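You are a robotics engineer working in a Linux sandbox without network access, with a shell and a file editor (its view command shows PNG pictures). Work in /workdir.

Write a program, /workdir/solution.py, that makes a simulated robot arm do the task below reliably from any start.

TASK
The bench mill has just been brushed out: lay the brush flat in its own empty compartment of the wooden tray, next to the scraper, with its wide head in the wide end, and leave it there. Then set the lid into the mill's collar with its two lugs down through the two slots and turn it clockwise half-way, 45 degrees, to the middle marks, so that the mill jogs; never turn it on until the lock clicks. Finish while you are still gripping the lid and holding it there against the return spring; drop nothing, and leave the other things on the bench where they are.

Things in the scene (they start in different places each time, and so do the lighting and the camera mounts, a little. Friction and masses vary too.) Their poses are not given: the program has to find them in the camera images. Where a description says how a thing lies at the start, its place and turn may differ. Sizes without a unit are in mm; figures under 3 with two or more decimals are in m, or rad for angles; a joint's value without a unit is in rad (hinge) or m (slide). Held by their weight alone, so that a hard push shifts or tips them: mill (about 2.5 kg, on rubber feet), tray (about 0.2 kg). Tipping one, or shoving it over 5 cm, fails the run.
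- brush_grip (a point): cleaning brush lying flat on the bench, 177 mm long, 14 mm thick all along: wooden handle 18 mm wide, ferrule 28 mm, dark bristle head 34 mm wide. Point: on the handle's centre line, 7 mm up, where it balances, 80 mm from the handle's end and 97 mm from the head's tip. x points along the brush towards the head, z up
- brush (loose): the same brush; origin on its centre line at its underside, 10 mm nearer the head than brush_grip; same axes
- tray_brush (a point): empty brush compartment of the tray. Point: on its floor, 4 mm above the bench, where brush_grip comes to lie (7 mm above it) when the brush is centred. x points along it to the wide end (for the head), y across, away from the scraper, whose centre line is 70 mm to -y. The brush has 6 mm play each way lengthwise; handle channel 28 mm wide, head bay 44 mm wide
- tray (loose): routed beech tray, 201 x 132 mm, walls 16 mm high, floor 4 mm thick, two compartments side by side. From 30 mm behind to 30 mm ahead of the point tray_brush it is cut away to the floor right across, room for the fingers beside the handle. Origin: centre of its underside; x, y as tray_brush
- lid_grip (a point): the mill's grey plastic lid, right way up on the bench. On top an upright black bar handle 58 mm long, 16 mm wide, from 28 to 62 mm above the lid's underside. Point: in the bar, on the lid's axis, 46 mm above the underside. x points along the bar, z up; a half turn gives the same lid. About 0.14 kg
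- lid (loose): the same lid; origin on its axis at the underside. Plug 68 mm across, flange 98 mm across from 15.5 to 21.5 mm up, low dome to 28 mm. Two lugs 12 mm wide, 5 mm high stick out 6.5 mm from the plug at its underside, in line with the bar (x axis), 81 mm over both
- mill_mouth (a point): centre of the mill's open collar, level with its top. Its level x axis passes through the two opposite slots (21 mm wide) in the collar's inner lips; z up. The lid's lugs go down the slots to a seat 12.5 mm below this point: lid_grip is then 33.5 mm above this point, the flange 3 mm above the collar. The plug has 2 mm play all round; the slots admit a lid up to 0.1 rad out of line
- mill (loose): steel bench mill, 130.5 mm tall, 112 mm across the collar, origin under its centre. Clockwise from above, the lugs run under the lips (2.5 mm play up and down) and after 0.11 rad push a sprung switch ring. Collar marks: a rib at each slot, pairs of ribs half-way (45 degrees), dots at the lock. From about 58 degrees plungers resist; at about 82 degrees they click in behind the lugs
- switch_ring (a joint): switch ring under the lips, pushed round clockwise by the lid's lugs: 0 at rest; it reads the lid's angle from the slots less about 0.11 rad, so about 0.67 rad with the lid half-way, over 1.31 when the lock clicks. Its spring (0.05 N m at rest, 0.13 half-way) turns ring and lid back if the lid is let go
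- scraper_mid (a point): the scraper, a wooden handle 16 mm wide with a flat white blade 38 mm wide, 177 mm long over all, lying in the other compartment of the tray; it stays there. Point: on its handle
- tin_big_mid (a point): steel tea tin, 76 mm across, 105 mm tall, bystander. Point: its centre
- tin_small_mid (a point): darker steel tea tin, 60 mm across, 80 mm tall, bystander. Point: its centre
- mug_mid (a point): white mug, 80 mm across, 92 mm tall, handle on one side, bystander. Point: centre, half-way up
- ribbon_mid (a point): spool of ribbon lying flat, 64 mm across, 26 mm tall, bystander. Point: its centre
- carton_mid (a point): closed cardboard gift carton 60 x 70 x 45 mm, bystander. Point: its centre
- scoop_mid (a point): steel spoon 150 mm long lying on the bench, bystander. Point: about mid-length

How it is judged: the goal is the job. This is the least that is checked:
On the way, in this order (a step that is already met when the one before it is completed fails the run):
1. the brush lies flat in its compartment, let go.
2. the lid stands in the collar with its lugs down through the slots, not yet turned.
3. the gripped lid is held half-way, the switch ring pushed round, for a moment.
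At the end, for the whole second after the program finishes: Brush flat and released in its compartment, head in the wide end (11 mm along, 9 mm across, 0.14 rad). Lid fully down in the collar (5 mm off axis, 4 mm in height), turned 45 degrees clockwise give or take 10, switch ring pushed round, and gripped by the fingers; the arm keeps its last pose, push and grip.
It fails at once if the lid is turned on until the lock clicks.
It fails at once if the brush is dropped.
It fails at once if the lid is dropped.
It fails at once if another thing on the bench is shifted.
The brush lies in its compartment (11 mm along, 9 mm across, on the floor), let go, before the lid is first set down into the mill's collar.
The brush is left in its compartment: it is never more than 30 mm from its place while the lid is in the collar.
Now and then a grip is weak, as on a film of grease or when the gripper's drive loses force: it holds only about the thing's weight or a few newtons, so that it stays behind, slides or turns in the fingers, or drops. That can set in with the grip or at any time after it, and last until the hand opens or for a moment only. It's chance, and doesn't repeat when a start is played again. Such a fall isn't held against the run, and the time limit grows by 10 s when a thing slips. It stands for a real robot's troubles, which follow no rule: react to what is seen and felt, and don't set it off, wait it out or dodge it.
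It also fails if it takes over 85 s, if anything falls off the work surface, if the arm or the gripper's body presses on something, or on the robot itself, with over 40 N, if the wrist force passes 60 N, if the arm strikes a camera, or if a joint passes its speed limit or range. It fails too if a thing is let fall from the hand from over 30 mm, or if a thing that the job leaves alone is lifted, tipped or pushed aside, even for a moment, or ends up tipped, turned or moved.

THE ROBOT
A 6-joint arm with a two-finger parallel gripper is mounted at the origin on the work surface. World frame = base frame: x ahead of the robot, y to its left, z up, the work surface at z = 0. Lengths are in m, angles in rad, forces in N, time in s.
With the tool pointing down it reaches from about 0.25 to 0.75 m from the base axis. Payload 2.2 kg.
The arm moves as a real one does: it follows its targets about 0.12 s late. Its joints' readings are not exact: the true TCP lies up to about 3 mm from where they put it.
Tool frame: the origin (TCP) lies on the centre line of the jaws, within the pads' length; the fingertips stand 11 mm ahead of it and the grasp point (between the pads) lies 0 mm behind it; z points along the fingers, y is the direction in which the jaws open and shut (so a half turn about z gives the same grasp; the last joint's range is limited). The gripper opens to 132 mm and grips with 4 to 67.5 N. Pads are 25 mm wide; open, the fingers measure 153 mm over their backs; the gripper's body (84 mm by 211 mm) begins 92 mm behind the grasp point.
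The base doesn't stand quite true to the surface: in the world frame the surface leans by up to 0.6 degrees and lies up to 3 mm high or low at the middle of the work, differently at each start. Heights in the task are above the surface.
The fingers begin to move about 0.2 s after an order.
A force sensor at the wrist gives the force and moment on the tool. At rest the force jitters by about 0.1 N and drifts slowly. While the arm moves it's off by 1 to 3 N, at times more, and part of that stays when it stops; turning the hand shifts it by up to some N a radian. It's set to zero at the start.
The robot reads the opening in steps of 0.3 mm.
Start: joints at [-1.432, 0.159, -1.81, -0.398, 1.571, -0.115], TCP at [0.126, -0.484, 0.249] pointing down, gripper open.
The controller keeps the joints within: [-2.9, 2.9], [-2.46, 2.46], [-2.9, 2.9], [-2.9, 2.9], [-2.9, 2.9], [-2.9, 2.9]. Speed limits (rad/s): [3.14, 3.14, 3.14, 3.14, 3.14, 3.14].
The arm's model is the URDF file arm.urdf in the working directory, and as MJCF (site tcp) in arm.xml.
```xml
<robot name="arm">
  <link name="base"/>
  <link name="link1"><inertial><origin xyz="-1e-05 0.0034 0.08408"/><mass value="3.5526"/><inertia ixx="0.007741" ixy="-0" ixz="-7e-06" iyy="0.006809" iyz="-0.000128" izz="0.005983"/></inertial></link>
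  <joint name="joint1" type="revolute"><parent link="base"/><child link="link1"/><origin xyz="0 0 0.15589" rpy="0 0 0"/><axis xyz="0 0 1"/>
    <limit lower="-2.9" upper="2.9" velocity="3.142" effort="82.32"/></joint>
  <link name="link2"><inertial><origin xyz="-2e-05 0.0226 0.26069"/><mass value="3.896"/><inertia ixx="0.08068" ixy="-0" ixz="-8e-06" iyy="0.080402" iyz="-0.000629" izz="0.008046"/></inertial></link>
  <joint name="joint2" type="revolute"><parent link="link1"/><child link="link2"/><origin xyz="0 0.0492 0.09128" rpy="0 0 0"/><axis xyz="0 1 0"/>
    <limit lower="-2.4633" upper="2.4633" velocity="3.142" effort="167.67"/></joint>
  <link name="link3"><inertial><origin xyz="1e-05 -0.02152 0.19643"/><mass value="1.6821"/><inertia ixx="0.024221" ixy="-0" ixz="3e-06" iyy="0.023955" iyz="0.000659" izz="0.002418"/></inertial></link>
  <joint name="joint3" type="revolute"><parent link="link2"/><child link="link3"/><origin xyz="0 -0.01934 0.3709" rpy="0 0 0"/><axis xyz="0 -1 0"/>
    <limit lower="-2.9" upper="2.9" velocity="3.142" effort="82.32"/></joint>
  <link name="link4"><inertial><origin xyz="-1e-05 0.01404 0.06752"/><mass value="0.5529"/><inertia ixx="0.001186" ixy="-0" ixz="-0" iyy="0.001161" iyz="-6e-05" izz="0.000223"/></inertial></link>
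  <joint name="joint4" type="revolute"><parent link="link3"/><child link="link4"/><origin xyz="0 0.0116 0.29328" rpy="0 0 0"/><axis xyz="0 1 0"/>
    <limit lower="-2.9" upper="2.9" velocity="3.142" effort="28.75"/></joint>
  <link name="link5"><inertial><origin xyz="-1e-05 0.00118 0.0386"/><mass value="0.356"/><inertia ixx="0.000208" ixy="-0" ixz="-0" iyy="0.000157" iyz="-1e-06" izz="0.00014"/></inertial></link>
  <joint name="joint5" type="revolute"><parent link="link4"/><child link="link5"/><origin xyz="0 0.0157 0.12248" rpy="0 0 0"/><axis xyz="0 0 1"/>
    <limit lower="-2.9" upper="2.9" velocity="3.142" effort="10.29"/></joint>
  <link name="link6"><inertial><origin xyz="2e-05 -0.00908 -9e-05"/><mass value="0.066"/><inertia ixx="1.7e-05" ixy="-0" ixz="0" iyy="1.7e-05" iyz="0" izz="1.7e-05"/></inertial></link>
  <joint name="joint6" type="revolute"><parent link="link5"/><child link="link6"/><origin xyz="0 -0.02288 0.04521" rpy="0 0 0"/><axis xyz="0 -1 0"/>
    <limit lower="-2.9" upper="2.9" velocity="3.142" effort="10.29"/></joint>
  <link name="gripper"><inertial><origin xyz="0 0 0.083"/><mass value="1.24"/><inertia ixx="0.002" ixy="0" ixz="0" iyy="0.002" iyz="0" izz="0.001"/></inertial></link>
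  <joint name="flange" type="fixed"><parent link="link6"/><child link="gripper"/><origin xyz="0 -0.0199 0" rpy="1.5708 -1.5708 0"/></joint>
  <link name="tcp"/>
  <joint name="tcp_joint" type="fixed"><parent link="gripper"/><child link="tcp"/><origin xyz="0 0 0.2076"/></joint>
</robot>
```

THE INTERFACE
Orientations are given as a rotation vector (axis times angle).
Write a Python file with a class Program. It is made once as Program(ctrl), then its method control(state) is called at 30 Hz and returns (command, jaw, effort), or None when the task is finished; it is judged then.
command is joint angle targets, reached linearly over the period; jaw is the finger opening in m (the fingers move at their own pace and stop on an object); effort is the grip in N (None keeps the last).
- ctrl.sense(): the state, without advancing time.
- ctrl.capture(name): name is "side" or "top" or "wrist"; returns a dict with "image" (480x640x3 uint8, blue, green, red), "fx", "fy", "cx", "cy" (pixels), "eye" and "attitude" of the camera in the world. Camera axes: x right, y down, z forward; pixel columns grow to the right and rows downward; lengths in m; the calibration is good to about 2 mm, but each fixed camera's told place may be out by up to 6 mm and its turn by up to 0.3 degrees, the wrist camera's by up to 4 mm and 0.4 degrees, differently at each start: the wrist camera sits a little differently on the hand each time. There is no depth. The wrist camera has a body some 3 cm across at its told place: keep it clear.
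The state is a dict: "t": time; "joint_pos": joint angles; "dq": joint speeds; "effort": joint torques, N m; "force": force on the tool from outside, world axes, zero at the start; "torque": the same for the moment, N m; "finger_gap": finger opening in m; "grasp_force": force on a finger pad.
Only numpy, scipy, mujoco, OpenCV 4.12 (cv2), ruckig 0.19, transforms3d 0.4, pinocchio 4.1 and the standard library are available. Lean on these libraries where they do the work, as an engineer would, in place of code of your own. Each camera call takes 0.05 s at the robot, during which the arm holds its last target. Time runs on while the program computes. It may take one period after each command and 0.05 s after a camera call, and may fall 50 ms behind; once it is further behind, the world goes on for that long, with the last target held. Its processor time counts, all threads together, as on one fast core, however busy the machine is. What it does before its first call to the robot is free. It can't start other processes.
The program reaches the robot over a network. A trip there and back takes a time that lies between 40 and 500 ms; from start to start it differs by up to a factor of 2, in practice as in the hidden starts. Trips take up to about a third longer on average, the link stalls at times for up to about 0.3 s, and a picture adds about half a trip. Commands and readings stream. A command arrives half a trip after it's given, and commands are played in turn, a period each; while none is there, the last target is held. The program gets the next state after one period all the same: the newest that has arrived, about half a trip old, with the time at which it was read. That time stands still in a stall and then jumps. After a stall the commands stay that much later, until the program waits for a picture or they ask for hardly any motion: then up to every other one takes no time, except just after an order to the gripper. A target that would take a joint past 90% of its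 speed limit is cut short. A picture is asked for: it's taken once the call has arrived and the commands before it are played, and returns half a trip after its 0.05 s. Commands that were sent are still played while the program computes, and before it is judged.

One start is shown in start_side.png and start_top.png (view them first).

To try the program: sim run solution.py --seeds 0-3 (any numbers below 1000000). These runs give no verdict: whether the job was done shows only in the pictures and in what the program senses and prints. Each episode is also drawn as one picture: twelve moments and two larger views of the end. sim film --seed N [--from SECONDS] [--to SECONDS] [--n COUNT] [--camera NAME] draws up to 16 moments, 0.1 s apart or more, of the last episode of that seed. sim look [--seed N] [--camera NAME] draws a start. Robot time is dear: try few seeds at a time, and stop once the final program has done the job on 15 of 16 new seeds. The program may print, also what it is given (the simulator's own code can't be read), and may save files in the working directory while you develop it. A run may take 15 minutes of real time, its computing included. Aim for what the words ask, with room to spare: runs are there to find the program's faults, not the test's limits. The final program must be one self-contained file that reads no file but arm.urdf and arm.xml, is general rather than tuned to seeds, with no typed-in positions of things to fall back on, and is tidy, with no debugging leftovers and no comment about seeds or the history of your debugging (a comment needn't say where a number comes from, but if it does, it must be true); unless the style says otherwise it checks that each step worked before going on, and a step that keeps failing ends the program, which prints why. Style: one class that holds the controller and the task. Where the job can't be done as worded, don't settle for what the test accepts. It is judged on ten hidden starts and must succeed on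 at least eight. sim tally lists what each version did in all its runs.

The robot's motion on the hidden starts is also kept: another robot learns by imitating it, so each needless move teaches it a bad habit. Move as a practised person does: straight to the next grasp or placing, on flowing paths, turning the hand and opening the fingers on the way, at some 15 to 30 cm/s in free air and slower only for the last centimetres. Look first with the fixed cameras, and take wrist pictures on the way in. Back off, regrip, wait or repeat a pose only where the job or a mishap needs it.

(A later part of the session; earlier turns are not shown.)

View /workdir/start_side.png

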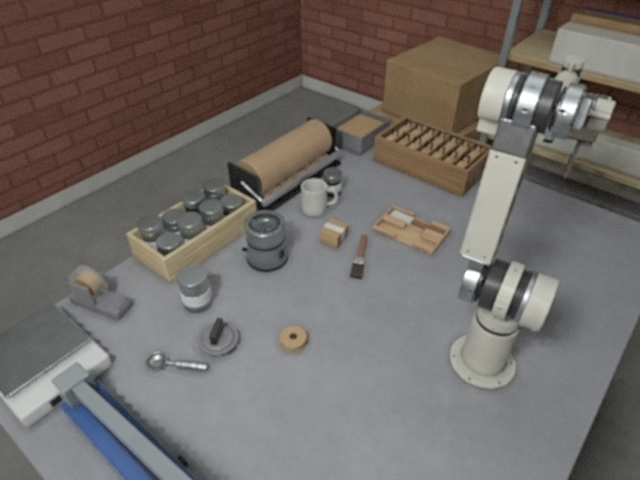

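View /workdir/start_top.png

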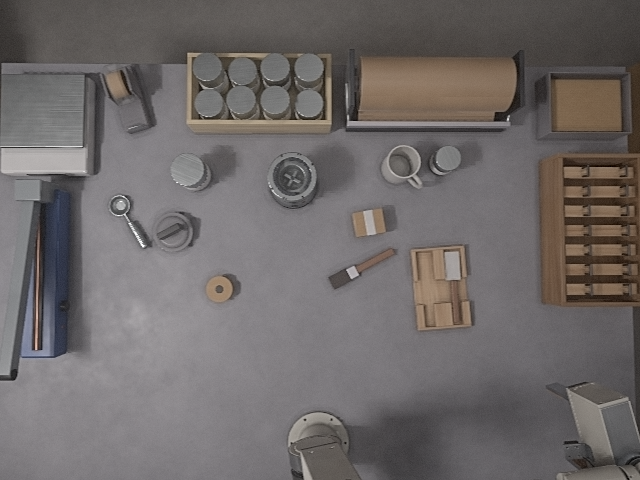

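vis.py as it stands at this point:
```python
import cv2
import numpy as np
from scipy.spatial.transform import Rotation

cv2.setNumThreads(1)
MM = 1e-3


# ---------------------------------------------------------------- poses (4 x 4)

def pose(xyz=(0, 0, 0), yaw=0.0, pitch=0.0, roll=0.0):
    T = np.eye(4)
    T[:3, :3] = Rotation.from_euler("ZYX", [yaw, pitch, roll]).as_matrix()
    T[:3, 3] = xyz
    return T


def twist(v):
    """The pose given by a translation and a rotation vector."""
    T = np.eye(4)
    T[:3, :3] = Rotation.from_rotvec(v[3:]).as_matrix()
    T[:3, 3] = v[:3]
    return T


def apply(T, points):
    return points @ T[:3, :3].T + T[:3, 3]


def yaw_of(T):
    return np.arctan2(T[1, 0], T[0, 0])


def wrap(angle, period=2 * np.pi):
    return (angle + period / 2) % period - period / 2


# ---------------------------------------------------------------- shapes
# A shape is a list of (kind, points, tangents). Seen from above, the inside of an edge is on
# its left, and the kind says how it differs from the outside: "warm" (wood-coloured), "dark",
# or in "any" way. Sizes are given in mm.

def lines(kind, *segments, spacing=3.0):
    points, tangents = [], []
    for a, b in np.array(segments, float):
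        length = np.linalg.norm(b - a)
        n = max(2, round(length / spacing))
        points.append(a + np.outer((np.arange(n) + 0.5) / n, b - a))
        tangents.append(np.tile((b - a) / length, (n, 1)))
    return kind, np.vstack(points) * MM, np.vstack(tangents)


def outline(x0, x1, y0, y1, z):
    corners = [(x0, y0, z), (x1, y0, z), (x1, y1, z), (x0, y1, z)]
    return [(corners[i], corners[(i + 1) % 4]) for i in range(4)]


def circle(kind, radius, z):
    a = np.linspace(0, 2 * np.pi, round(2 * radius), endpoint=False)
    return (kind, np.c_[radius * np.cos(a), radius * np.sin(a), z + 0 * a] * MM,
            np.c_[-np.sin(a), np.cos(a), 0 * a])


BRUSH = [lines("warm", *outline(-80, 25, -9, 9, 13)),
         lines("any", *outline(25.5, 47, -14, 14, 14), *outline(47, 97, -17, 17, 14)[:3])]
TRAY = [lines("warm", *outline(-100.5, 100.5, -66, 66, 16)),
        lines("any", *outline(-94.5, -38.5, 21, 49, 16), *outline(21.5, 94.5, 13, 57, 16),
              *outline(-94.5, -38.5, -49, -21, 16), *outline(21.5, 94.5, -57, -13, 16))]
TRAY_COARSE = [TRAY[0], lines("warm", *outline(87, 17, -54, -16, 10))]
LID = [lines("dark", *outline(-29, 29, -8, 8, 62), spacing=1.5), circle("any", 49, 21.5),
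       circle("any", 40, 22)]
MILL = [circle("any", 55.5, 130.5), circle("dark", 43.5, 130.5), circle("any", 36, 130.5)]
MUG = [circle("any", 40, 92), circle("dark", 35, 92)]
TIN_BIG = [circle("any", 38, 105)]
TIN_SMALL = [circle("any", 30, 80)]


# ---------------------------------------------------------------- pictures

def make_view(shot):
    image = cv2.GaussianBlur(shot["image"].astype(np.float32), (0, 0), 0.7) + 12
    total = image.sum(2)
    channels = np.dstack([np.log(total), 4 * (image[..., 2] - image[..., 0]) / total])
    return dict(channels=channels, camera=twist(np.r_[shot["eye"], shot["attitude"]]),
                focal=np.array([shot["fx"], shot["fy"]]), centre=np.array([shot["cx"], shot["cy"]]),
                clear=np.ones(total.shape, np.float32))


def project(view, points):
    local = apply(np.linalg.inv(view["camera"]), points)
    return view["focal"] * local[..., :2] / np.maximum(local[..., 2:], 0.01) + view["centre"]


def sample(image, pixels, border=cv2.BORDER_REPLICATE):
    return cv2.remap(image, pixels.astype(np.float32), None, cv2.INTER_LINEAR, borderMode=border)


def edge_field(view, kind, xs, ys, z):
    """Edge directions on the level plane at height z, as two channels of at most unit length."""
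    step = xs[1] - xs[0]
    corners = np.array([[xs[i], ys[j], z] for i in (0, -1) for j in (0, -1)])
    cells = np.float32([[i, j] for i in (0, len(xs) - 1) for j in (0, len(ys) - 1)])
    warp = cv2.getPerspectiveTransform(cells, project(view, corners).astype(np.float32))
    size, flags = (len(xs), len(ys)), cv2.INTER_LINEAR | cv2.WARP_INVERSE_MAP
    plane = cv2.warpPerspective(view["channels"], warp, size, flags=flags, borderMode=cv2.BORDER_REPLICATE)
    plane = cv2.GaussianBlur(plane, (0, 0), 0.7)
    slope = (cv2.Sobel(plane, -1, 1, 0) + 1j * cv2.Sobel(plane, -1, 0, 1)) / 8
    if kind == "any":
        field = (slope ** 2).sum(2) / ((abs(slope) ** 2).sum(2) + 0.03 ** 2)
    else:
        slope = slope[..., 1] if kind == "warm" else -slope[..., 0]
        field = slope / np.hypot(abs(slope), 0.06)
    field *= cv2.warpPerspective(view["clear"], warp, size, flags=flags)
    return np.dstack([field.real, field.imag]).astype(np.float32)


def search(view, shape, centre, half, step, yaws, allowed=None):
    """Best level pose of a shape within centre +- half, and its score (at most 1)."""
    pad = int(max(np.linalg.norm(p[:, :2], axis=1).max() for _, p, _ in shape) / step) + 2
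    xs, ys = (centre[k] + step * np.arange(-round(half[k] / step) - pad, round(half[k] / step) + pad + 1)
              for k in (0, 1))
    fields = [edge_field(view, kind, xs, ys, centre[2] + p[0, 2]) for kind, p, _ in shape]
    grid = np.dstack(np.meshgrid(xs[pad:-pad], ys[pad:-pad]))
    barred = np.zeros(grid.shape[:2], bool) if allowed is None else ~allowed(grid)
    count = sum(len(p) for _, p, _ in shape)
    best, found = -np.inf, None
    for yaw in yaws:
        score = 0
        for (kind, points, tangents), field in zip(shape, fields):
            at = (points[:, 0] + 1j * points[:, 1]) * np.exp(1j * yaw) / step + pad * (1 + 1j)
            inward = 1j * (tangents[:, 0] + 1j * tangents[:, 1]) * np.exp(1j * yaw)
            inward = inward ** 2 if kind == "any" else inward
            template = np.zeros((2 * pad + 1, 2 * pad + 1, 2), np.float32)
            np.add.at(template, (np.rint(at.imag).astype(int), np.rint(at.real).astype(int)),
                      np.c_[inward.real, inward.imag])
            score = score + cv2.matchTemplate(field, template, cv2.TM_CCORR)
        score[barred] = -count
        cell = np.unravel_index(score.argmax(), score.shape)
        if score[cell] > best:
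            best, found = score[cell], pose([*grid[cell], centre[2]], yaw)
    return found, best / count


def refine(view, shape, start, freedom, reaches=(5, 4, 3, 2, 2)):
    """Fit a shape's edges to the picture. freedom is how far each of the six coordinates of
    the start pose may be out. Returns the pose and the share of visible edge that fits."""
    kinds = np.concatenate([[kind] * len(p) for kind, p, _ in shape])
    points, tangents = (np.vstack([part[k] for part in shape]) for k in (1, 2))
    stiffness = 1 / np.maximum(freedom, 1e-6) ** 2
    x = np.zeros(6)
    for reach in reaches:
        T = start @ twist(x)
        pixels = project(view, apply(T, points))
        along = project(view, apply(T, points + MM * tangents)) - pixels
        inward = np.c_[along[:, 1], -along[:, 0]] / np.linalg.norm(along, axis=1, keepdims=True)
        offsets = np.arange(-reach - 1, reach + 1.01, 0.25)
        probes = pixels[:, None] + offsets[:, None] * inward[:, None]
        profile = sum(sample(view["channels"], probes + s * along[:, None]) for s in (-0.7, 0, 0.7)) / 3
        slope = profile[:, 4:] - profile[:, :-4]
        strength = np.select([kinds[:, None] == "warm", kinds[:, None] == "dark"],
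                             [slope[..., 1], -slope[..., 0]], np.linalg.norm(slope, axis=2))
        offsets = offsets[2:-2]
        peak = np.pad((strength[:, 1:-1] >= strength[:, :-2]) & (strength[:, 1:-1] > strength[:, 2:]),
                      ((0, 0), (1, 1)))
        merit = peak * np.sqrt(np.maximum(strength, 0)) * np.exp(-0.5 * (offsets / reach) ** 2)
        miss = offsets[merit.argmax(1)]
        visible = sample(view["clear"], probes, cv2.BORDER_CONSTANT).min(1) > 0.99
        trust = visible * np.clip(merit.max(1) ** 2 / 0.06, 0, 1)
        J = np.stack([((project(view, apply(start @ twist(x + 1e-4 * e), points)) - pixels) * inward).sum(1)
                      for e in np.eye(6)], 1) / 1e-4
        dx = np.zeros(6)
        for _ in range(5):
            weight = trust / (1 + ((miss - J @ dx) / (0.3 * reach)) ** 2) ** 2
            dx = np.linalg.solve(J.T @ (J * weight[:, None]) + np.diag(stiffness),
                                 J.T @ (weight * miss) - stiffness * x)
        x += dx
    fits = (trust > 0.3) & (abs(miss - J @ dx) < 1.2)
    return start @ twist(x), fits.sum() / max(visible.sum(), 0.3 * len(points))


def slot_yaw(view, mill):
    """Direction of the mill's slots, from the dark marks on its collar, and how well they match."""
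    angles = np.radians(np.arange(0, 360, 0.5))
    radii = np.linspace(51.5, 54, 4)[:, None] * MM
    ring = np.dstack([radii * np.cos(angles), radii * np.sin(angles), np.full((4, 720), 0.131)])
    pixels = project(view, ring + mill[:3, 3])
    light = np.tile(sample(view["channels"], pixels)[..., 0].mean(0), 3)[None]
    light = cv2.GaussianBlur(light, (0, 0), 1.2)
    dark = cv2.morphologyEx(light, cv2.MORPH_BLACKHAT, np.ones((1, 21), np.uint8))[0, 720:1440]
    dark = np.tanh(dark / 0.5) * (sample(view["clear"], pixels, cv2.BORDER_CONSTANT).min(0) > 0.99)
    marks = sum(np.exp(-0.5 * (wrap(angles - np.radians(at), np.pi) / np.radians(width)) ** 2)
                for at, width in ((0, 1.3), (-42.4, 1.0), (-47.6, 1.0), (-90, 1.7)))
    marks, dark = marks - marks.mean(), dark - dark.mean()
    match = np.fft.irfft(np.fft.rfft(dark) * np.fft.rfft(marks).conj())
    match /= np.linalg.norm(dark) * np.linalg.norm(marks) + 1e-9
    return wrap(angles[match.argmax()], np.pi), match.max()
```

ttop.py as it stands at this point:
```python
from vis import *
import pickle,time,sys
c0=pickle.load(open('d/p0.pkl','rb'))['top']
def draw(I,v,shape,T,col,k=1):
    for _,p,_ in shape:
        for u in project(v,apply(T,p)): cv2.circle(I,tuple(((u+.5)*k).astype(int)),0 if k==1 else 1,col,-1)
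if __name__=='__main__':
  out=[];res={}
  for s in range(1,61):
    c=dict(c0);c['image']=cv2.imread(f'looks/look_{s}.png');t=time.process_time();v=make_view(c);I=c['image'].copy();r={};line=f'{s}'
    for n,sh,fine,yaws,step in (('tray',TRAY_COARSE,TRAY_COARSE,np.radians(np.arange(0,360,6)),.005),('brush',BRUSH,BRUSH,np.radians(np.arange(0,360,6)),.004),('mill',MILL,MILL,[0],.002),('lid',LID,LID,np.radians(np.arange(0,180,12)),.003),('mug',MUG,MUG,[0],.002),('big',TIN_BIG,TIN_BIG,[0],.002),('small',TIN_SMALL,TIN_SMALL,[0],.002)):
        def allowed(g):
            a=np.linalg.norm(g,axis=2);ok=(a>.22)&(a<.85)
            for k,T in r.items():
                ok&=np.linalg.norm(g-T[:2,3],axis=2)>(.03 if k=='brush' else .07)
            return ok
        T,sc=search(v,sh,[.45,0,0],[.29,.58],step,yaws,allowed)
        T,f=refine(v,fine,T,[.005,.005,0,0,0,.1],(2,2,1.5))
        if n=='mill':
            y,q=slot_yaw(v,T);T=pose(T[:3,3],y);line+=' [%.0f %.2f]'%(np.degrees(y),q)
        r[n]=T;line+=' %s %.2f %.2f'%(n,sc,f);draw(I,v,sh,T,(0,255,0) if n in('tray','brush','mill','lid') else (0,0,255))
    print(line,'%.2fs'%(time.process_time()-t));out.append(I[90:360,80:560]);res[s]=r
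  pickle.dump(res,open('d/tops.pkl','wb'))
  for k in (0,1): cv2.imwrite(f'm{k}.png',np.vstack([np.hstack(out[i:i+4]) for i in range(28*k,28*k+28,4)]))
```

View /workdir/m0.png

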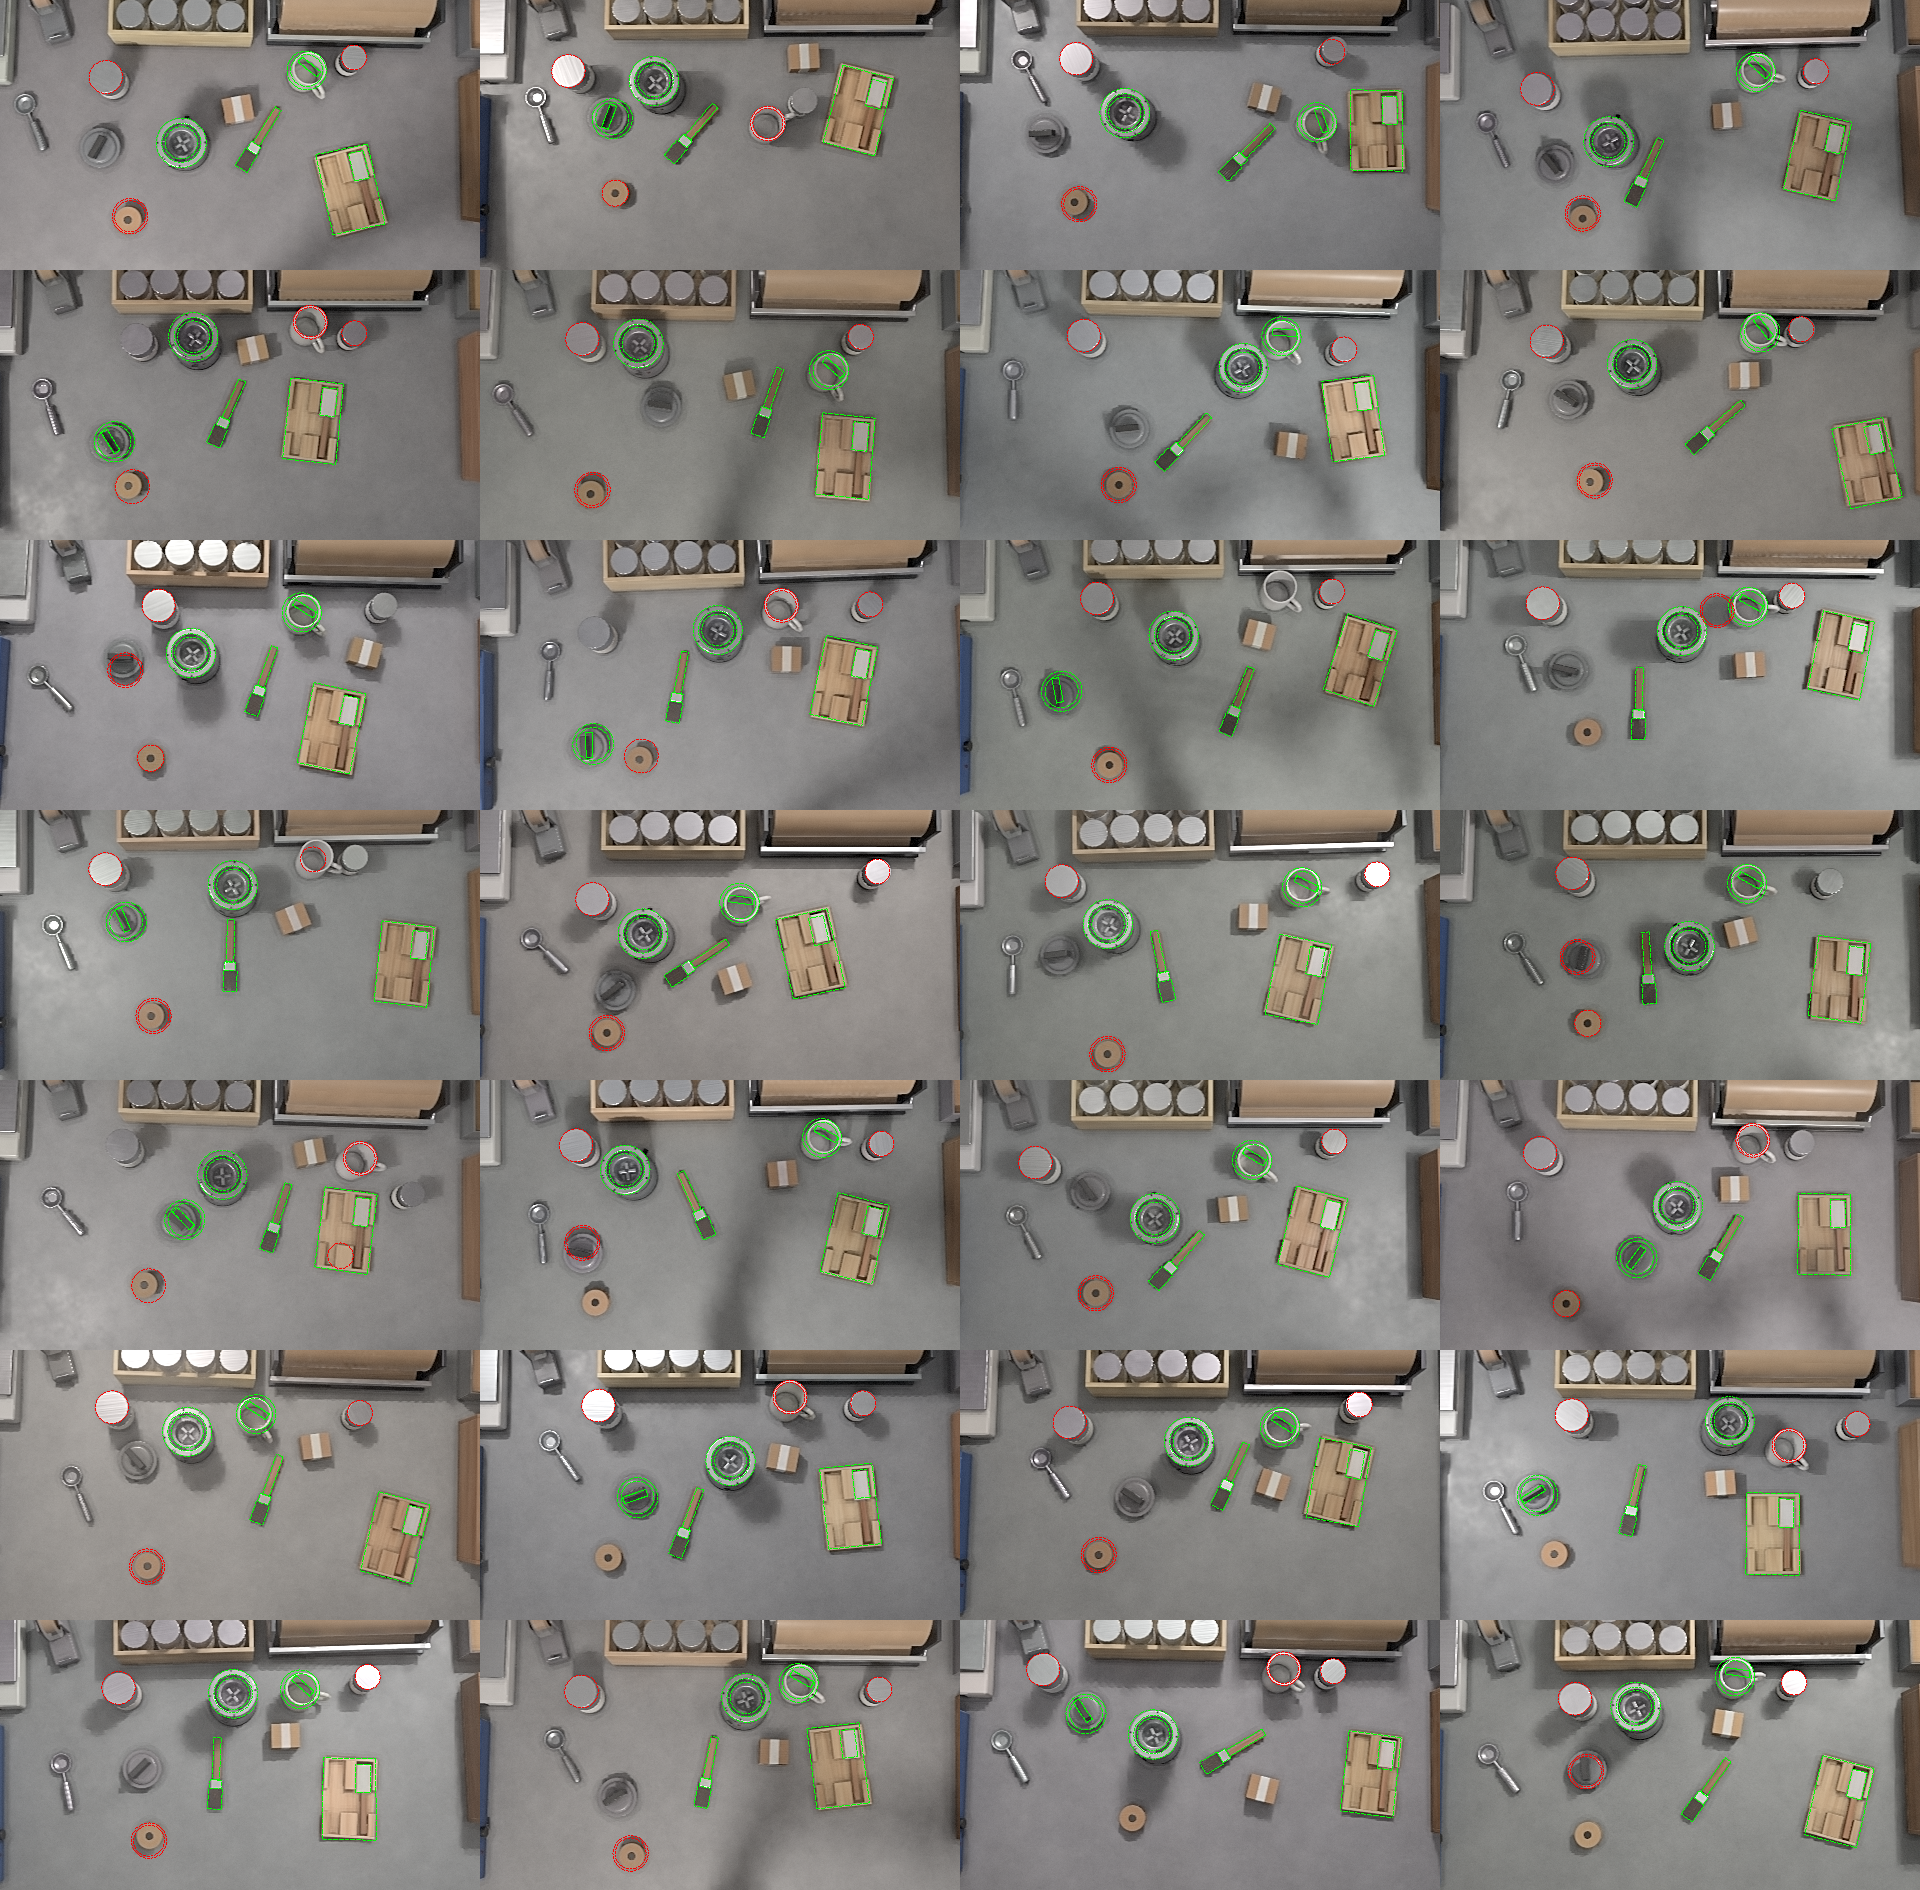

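```bash
cd /workdir; python3 - <<'E'
import re
s=open('vis.py').read()
a=s.index('def edge_field');b=s.index('def refine')
s=s[:a]+'''def contrast(kind, slope):
    """The part of a two-channel slope that an edge of this kind makes positive."""
    return slope[..., 1] if kind == "warm" else slope[..., 0] * (1 if kind == "light" else -1)


def edge_field(view, kind, xs, ys, z):
    """Edge directions on the level plane at height z, as complex numbers of at most unit size."""
    corners = np.array([[xs[i], ys[j], z] for i in (0, -1) for j in (0, -1)])
    cells = np.float32([[i, j] for i in (0, len(xs) - 1) for j in (0, len(ys) - 1)])
    warp = cv2.getPerspectiveTransform(cells, project(view, corners).astype(np.float32))
    size, flags = (len(xs), len(ys)), cv2.INTER_LINEAR | cv2.WARP_INVERSE_MAP
    plane = cv2.warpPerspective(view["channels"], warp, size, flags=flags, borderMode=cv2.BORDER_REPLICATE)
    plane = cv2.GaussianBlur(plane, (0, 0), 0.7) / 8
    plane = plane[..., 0] if kind == "any" else contrast(kind, plane)
    slope = cv2.Sobel(plane, -1, 1, 0) + np.complex64(1j) * cv2.Sobel(plane, -1, 0, 1)
    field = (slope / np.hypot(abs(slope), 0.03)) ** 2 if kind == "any" else slope / np.hypot(abs(slope), 0.06)
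    return field * cv2.warpPerspective(view["clear"], warp, size, flags=flags)


def search(view, shape, centre, half, step, yaws=(0.0,), allowed=None):
    """Best level pose of a shape within centre +- half, and its score (at most 1)."""
    pad = int(max(np.linalg.norm(p[:, :2], axis=1).max() for _, p, _ in shape) / step) + 2
    sizes = [fft.next_fast_len(2 * (round(h / step) + pad) + 1) for h in half]
    xs, ys = (c + step * (np.arange(n) - n // 2) for c, n in zip(centre, sizes))
    spectra = [fft.fft2(edge_field(view, kind, xs, ys, centre[2] + p[0, 2])) for kind, p, _ in shape]
    grid = np.dstack(np.meshgrid(xs, ys))
    inside = (abs(grid - centre[:2]) <= np.add(half, step / 2)).all(2)
    barred = ~(inside if allowed is None else inside & allowed(grid))
    best, found = -np.inf, None
    for yaw in yaws:
        total = 0
        for (kind, points, tangents), spectrum in zip(shape, spectra):
            at = (points[:, 0] + 1j * points[:, 1]) * np.exp(1j * yaw) / step
            inward = 1j * (tangents[:, 0] + 1j * tangents[:, 1]) * np.exp(1j * yaw)
            template = np.zeros(spectrum.shape, np.complex64)
            np.add.at(template, (np.rint(at.imag).astype(int), np.rint(at.real).astype(int)),
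                      (inward ** 2 if kind == "any" else inward) / len(points))
            total = total + spectrum * fft.fft2(template).conj()
        score = np.where(barred, -1, fft.ifft2(total).real / len(shape))
        cell = np.unravel_index(score.argmax(), score.shape)
        if score[cell] > best:
            best, found = score[cell], pose([*grid[cell], centre[2]], yaw)
    return found, best


'''+s[b:]
s=s.replace('from scipy.spatial','from scipy import fft\nfrom scipy.spatial')
s=s.replace('''        strength = np.select([kinds[:, None] == "warm", kinds[:, None] == "dark"],
                             [slope[..., 1], -slope[..., 0]], np.linalg.norm(slope, axis=2))
''','''        strength = np.linalg.norm(slope, axis=2)
        for kind in ("warm", "dark", "light"):
            strength[kinds == kind] = contrast(kind, slope[kinds == kind])
''')
s=s.replace('MUG = [circle("any", 40, 92), circle("dark", 35, 92)]','MUG = [circle("light", 40, 92), circle("dark", 34, 92)]')
open('vis.py','w').write(s)
s=open('ttop.py').read()
s=s.replace("('lid',LID,LID,np.radians(np.arange(0,180,12)),.003),('mug',MUG,MUG,[0],.002),","('mug',MUG,MUG,[0],.003),('lid',LID,LID,np.radians(np.arange(0,180,12)),.003),").replace('[0],.002','[0],.0025')
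open('ttop.py','w').write(s)
E
python3 ttop.py; python3 -c "
from vis import *
import pickle
r=pickle.load(open('d/tops.pkl','rb'))
for s,v in r.items():
    m=apply(np.linalg.inv(v['brush']),v['mill'][:3,3])*1000
    if abs(m[1])<170 and abs(m[0])<110: print(s,m[:2].round(),'brush',v['brush'][:2,3].round(2),round(np.degrees(yaw_of(v['brush']))),'tray',v['tray'][:2,3].round(2),round(np.degrees(yaw_of(v['tray']))))
for k in ('tray','brush','mill','lid'):
    P=np.array([[*v[k][:2,3],np.linalg.norm(v[k][:2,3]),np.degrees(wrap(yaw_of(v[k])-(3 if k=='brush' else 0)))] for v in r.values()]);print(k,P.min(0).round(2),P.max(0).round(2))
"
```

View /workdir/m1.png

```text
1 tray 0.80 0.78 brush 0.81 0.84 [-2 0.58] mill 0.78 0.94 mug 0.72 0.99 lid 0.49 0.67 big 0.70 0.99 small 0.92 1.00 0.70s
2 tray 0.83 0.63 brush 0.73 0.87 [10 0.57] mill 0.77 0.91 mug 0.80 0.94 lid 0.65 0.65 big 0.96 1.00 small 0.61 1.00 0.71s
3 tray 0.84 0.55 brush 0.74 0.92 [29 0.50] mill 0.74 0.81 mug 0.70 0.99 lid 0.54 0.70 big 0.91 0.88 small 0.61 0.70 1.02s
4 tray 0.85 0.66 brush 0.76 0.81 [-3 0.45] mill 0.76 0.74 mug 0.73 0.99 lid 0.57 0.68 big 0.70 0.72 small 0.82 1.00 0.70s
5 tray 0.83 0.81 brush 0.73 0.87 [25 0.42] mill 0.76 0.62 mug 0.67 0.99 lid 0.60 0.75 big 0.55 0.68 small 0.72 0.98 0.69s
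6 tray 0.81 0.76 brush 0.77 0.94 [18 0.53] mill 0.77 0.97 mug 0.67 0.99 lid 0.40 0.80 big 0.79 1.00 small 0.88 1.00 0.73s
7 tray 0.79 0.72 brush 0.76 0.96 [-3 0.50] mill 0.81 0.79 mug 0.75 1.00 lid 0.47 0.70 big 0.82 0.86 small 0.71 1.00 0.71s
8 tray 0.81 0.61 brush 0.78 0.86 [18 0.59] mill 0.70 0.86 mug 0.70 0.99 lid 0.49 0.65 big 0.65 0.78 small 0.95 0.90 0.80s
9 tray 0.86 0.69 brush 0.76 0.91 [3 0.55] mill 0.78 0.89 mug 0.80 1.00 lid 0.57 0.63 big 0.95 1.00 small 0.81 0.95 0.74s
10 tray 0.85 0.73 brush 0.73 0.99 [30 0.57] mill 0.71 0.83 mug 0.70 0.99 lid 0.57 0.57 big 0.50 0.99 small 0.67 1.00 0.68s
11 tray 0.85 0.64 brush 0.76 0.85 [20 0.57] mill 0.77 0.74 mug 0.70 1.00 lid 0.48 0.63 big 0.81 0.91 small 0.74 1.00 0.77s
12 tray 0.82 0.73 brush 0.73 0.87 [-2 0.52] mill 0.81 0.93 mug 0.76 0.99 lid 0.47 0.67 big 0.92 1.00 small 0.92 1.00 0.70s
13 tray 0.84 0.63 brush 0.75 0.90 [-0 0.55] mill 0.73 0.86 mug 0.33 1.00 lid 0.57 0.72 big 0.92 1.00 small 0.56 0.63 0.69s
14 tray 0.79 0.66 brush 0.73 0.87 [2 0.55] mill 0.79 0.91 mug 0.80 1.00 lid 0.44 0.65 big 0.82 1.00 small 0.97 0.98 0.70s
15 tray 0.79 0.56 brush 0.70 0.68 [27 0.51] mill 0.78 0.69 mug 0.85 0.99 lid 0.40 0.68 big 0.90 1.00 small 0.97 1.00 0.78s
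16 tray 0.80 0.60 brush 0.75 0.82 [30 0.55] mill 0.81 0.93 mug 0.76 1.00 lid 0.50 0.80 big 0.89 1.00 small 0.81 0.98 0.86s
17 tray 0.80 0.84 brush 0.75 0.91 [-26 0.46] mill 0.71 0.82 mug 0.64 1.00 lid 0.50 0.59 big 0.52 0.54 small 0.50 0.73 0.80s
18 tray 0.85 0.67 brush 0.71 0.80 [-23 0.49] mill 0.76 0.87 mug 0.71 0.99 lid 0.53 0.82 big 0.88 1.00 small 0.90 1.00 0.84s
19 tray 0.84 0.73 brush 0.75 0.75 [11 0.49] mill 0.77 0.77 mug 0.79 0.99 lid 0.43 0.63 big 0.86 0.93 small 0.93 0.95 0.79s
20 tray 0.79 0.77 brush 0.75 0.74 [18 0.46] mill 0.76 0.64 mug 0.69 0.99 lid 0.50 0.76 big 0.79 0.78 small 0.78 1.00 0.73s
21 tray 0.84 0.80 brush 0.77 0.74 [12 0.54] mill 0.79 0.90 mug 0.77 1.00 lid 0.49 0.67 big 0.91 1.00 small 0.56 0.95 0.87s
22 tray 0.82 0.69 brush 0.70 0.81 [19 0.54] mill 0.81 0.92 mug 0.74 1.00 lid 0.57 0.63 big 0.96 1.00 small 0.90 1.00 0.68s
23 tray 0.83 0.66 brush 0.74 0.99 [-5 0.59] mill 0.81 0.96 mug 0.75 0.99 lid 0.55 0.80 big 0.73 0.75 small 0.97 0.77 0.72s
24 tray 0.82 0.77 brush 0.71 0.80 [10 0.53] mill 0.82 0.77 mug 0.73 0.95 lid 0.64 0.66 big 0.94 1.00 small 0.92 1.00 0.79s
25 tray 0.80 0.64 brush 0.70 0.81 [7 0.55] mill 0.77 0.71 mug 0.81 1.00 lid 0.49 0.76 big 0.86 0.75 small 0.95 1.00 1.07s
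26 tray 0.81 0.73 brush 0.77 0.84 [-12 0.56] mill 0.73 0.91 mug 0.70 0.99 lid 0.46 0.72 big 0.78 0.84 small 0.82 1.00 0.74s
27 tray 0.83 0.62 brush 0.72 0.78 [-6 0.53] mill 0.78 0.68 mug 0.78 1.00 lid 0.49 0.81 big 0.84 1.00 small 0.98 1.00 0.77s
28 tray 0.83 0.71 brush 0.76 0.97 [-4 0.51] mill 0.80 0.64 mug 0.69 1.00 lid 0.51 0.69 big 0.92 0.96 small 0.96 1.00 0.92s
29 tray 0.82 0.69 brush 0.75 0.81 [-15 0.53] mill 0.83 0.97 mug 0.78 1.00 lid 0.53 0.69 big 0.96 1.00 small 0.80 0.98 0.69s
30 tray 0.78 0.80 brush 0.73 0.66 [19 0.53] mill 0.81 0.96 mug 0.80 0.96 lid 0.42 0.71 big 0.95 1.00 small 0.96 0.90 0.69s
31 tray 0.84 0.68 brush 0.78 0.97 [-18 0.49] mill 0.84 0.97 mug 0.76 0.99 lid 0.45 0.62 big 0.87 1.00 small 0.89 1.00 0.68s
32 tray 0.84 0.73 brush 0.78 0.74 [6 0.58] mill 0.76 0.95 mug 0.69 0.97 lid 0.55 0.60 big 0.90 1.00 small 0.59 0.80 0.70s
33 tray 0.82 0.72 brush 0.77 0.76 [17 0.52] mill 0.79 0.91 mug 0.69 0.82 lid 0.53 0.67 big 0.79 1.00 small 0.76 1.00 0.70s
34 tray 0.82 0.55 brush 0.75 0.63 [32 0.51] mill 0.71 0.73 mug 0.84 0.99 lid 0.40 0.52 big 0.80 0.63 small 0.96 1.00 0.99s
35 tray 0.80 0.68 brush 0.72 0.87 [-23 0.55] mill 0.72 0.94 mug 0.72 1.00 lid 0.45 0.67 big 0.57 0.68 small 0.58 1.00 0.74s
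36 tray 0.82 0.61 brush 0.77 0.98 [-11 0.58] mill 0.80 0.91 mug 0.84 1.00 lid 0.54 0.63 big 0.85 1.00 small 0.88 1.00 0.68s
37 tray 0.79 0.67 brush 0.73 0.96 [-14 0.55] mill 0.77 0.99 mug 0.73 0.93 lid 0.58 0.56 big 0.67 0.58 small 0.54 0.67 0.88s
38 tray 0.78 0.64 brush 0.70 0.77 [4 0.51] mill 0.75 0.66 mug 0.76 1.00 lid 0.50 0.74 big 0.80 0.82 small 0.97 1.00 0.83s
39 tray 0.81 0.57 brush 0.70 0.75 [0 0.57] mill 0.86 0.99 mug 0.77 1.00 lid 0.47 0.77 big 0.94 1.00 small 0.97 0.93 0.76s
40 tray 0.81 0.65 brush 0.78 0.97 [-8 0.52] mill 0.79 0.96 mug 0.64 0.99 lid 0.59 0.66 big 0.49 0.92 small 0.63 1.00 0.67s
41 tray 0.80 0.71 brush 0.72 0.96 [32 0.49] mill 0.71 0.62 mug 0.77 1.00 lid 0.52 0.63 big 0.63 0.68 small 0.83 1.00 0.67s
42 tray 0.84 0.80 brush 0.70 0.90 [-15 0.41] mill 0.74 0.56 mug 0.77 1.00 lid 0.43 0.62 big 0.77 0.76 small 0.96 1.00 0.68s
43 tray 0.80 0.71 brush 0.75 0.79 [-27 0.53] mill 0.72 0.93 mug 0.70 0.99 lid 0.52 0.63 big 0.58 0.99 small 0.90 1.00 0.68s
44 tray 0.83 0.57 brush 0.71 0.74 [-26 0.61] mill 0.84 0.96 mug 0.79 0.95 lid 0.52 0.87 big 0.95 1.00 small 0.85 0.90 0.69s
45 tray 0.84 0.52 brush 0.78 0.81 [1 0.56] mill 0.72 0.88 mug 0.70 0.99 lid 0.55 0.63 big 0.52 0.66 small 0.55 0.70 0.69s
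46 tray 0.81 0.73 brush 0.80 0.99 [19 0.54] mill 0.72 0.90 mug 0.74 0.98 lid 0.57 0.66 big 0.61 0.99 small 0.95 1.00 0.95s
47 tray 0.83 0.68 brush 0.73 0.74 [-0 0.56] mill 0.83 0.96 mug 0.86 0.99 lid 0.55 0.72 big 0.96 1.00 small 0.91 0.98 1.06s
48 tray 0.82 0.67 brush 0.72 0.92 [-8 0.58] mill 0.80 0.93 mug 0.76 0.99 lid 0.56 0.66 big 0.92 1.00 small 0.91 0.95 1.02s
49 tray 0.80 0.56 brush 0.74 0.91 [32 0.55] mill 0.79 0.74 mug 0.75 1.00 lid 0.45 0.40 big 0.60 0.67 small 0.79 1.00 0.82s
50 tray 0.84 0.76 brush 0.68 0.80 [8 0.51] mill 0.78 0.90 mug 0.79 0.99 lid 0.46 0.71 big 0.95 0.92 small 0.87 0.98 0.86s
51 tray 0.81 0.61 brush 0.72 0.81 [32 0.60] mill 0.76 0.98 mug 0.59 0.84 lid 0.54 0.63 big 0.60 0.59 small 0.72 1.00 0.76s
52 tray 0.84 0.64 brush 0.73 0.74 [-23 0.53] mill 0.79 0.84 mug 0.79 0.97 lid 0.55 0.68 big 0.89 0.99 small 0.88 1.00 0.73s
53 tray 0.82 0.64 brush 0.74 0.79 [19 0.55] mill 0.77 0.85 mug 0.82 1.00 lid 0.55 0.84 big 0.94 1.00 small 0.96 1.00 0.74s
54 tray 0.78 0.76 brush 0.78 0.98 [-3 0.53] mill 0.73 0.94 mug 0.66 0.99 lid 0.48 0.73 big 0.50 0.83 small 0.86 1.00 0.68s
55 tray 0.84 0.77 brush 0.77 0.91 [28 0.63] mill 0.77 0.87 mug 0.71 0.97 lid 0.54 0.64 big 0.53 0.95 small 0.77 0.98 0.65s
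56 tray 0.84 0.78 brush 0.70 0.77 [32 0.53] mill 0.76 0.83 mug 0.69 1.00 lid 0.49 0.65 big 0.79 0.92 small 0.94 0.95 0.67s
57 tray 0.84 0.64 brush 0.77 0.98 [9 0.53] mill 0.78 0.93 mug 0.64 0.98 lid 0.48 0.63 big 0.51 0.97 small 0.74 1.00 0.75s
58 tray 0.80 0.71 brush 0.77 0.91 [5 0.54] mill 0.75 0.95 mug 0.61 1.00 lid 0.52 0.74 big 0.63 0.97 small 0.91 0.97 0.69s
59 tray 0.84 0.82 brush 0.72 0.83 [-23 0.36] mill 0.80 0.80 mug 0.79 0.97 lid 0.49 0.68 big 0.92 0.96 small 0.86 1.00 0.68s
60 tray 0.81 0.62 brush 0.73 0.99 [8 0.54] mill 0.74 0.94 mug 0.80 1.00 lid 0.54 0.89 big 0.88 0.95 small 0.63 1.00 0.69s
2 [ -19. -132.] brush [0.55 0.06] 141 tray [ 0.61 -0.34] -14
4 [-18. -99.] brush [0.46 0.08] 156 tray [ 0.49 -0.34] -12
5 [-107. -139.] brush [0.53 0.03] 157 tray [ 0.5  -0.18] -6
14 [  79. -114.] brush [0.5  0.05] 124 tray [ 0.53 -0.23] 11
15 [-100.  -93.] brush [0.5 0.1] -168 tray [ 0.46 -0.24] -10
16 [-28. 103.] brush [0.49 0.08] -175 tray [ 0.46 -0.4 ] -8
17 [ -29. -157.] brush [ 0.54 -0.09] 162 tray [ 0.51 -0.26] -7
19 [ -26. -100.] brush [0.44 0.05] 138 tray [ 0.5  -0.28] -13
20 [  -6. -142.] brush [ 0.47 -0.11] 150 tray [ 0.5  -0.36] 0
23 [  -4. -124.] brush [ 0.57 -0.08] 156 tray [ 0.55 -0.35] -10
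29 [-98. 123.] brush [0.52 0.07] -156 tray [ 0.59 -0.44] -7
30 [ -32. -154.] brush [ 0.57 -0.02] 161 tray [ 0.53 -0.36] 4
34 [ -30. -104.] brush [ 0.47 -0.06] 161 tray [ 0.38 -0.36] 6
35 [ -33. -134.] brush [0.53 0.03] 154 tray [ 0.56 -0.41] 17
36 [ -60. -133.] brush [0.54 0.06] 155 tray [ 0.39 -0.39] -1
37 [  37. -148.] brush [ 0.52 -0.03] 162 tray [ 0.5 -0.4] 6
39 [ 5. 86.] brush [0.52 0.02] -175 tray [ 0.37 -0.37] -9
41 [   0. -126.] brush [0.56 0.02] 176 tray [ 0.46 -0.27] 13
45 [  23. -161.] brush [ 0.56 -0.03] 166 tray [ 0.49 -0.29] 11
48 [ -23. -120.] brush [0.57 0.01] 115 tray [ 0.56 -0.4 ] 6
50 [ -54. -133.] brush [ 0.56 -0.16] 179 tray [ 0.39 -0.4 ] 6
52 [  62. -154.] brush [ 0.51 -0.06] 152 tray [ 0.53 -0.4 ] -19
53 [  27. -135.] brush [0.54 0.04] 130 tray [ 0.4 -0.4] 13
55 [-48.  99.] brush [0.48 0.1 ] 168 tray [ 0.61 -0.24] -8
58 [  66. -143.] brush [ 0.57 -0.02] 127 tray [ 0.57 -0.37] -13
tray [  0.37  -0.46   0.47 -19.01] [ 0.61 -0.18  0.73 18.5 ]
brush [  0.43  -0.18   0.43 -76.38] [ 0.57  0.11  0.58 33.02]
mill [  0.5  -0.1   0.5 -27. ] [ 0.69  0.22  0.7  32.  ]
lid [ 0.36 -0.4   0.45 -2.94] [  0.74   0.39   0.84 173.89]
```

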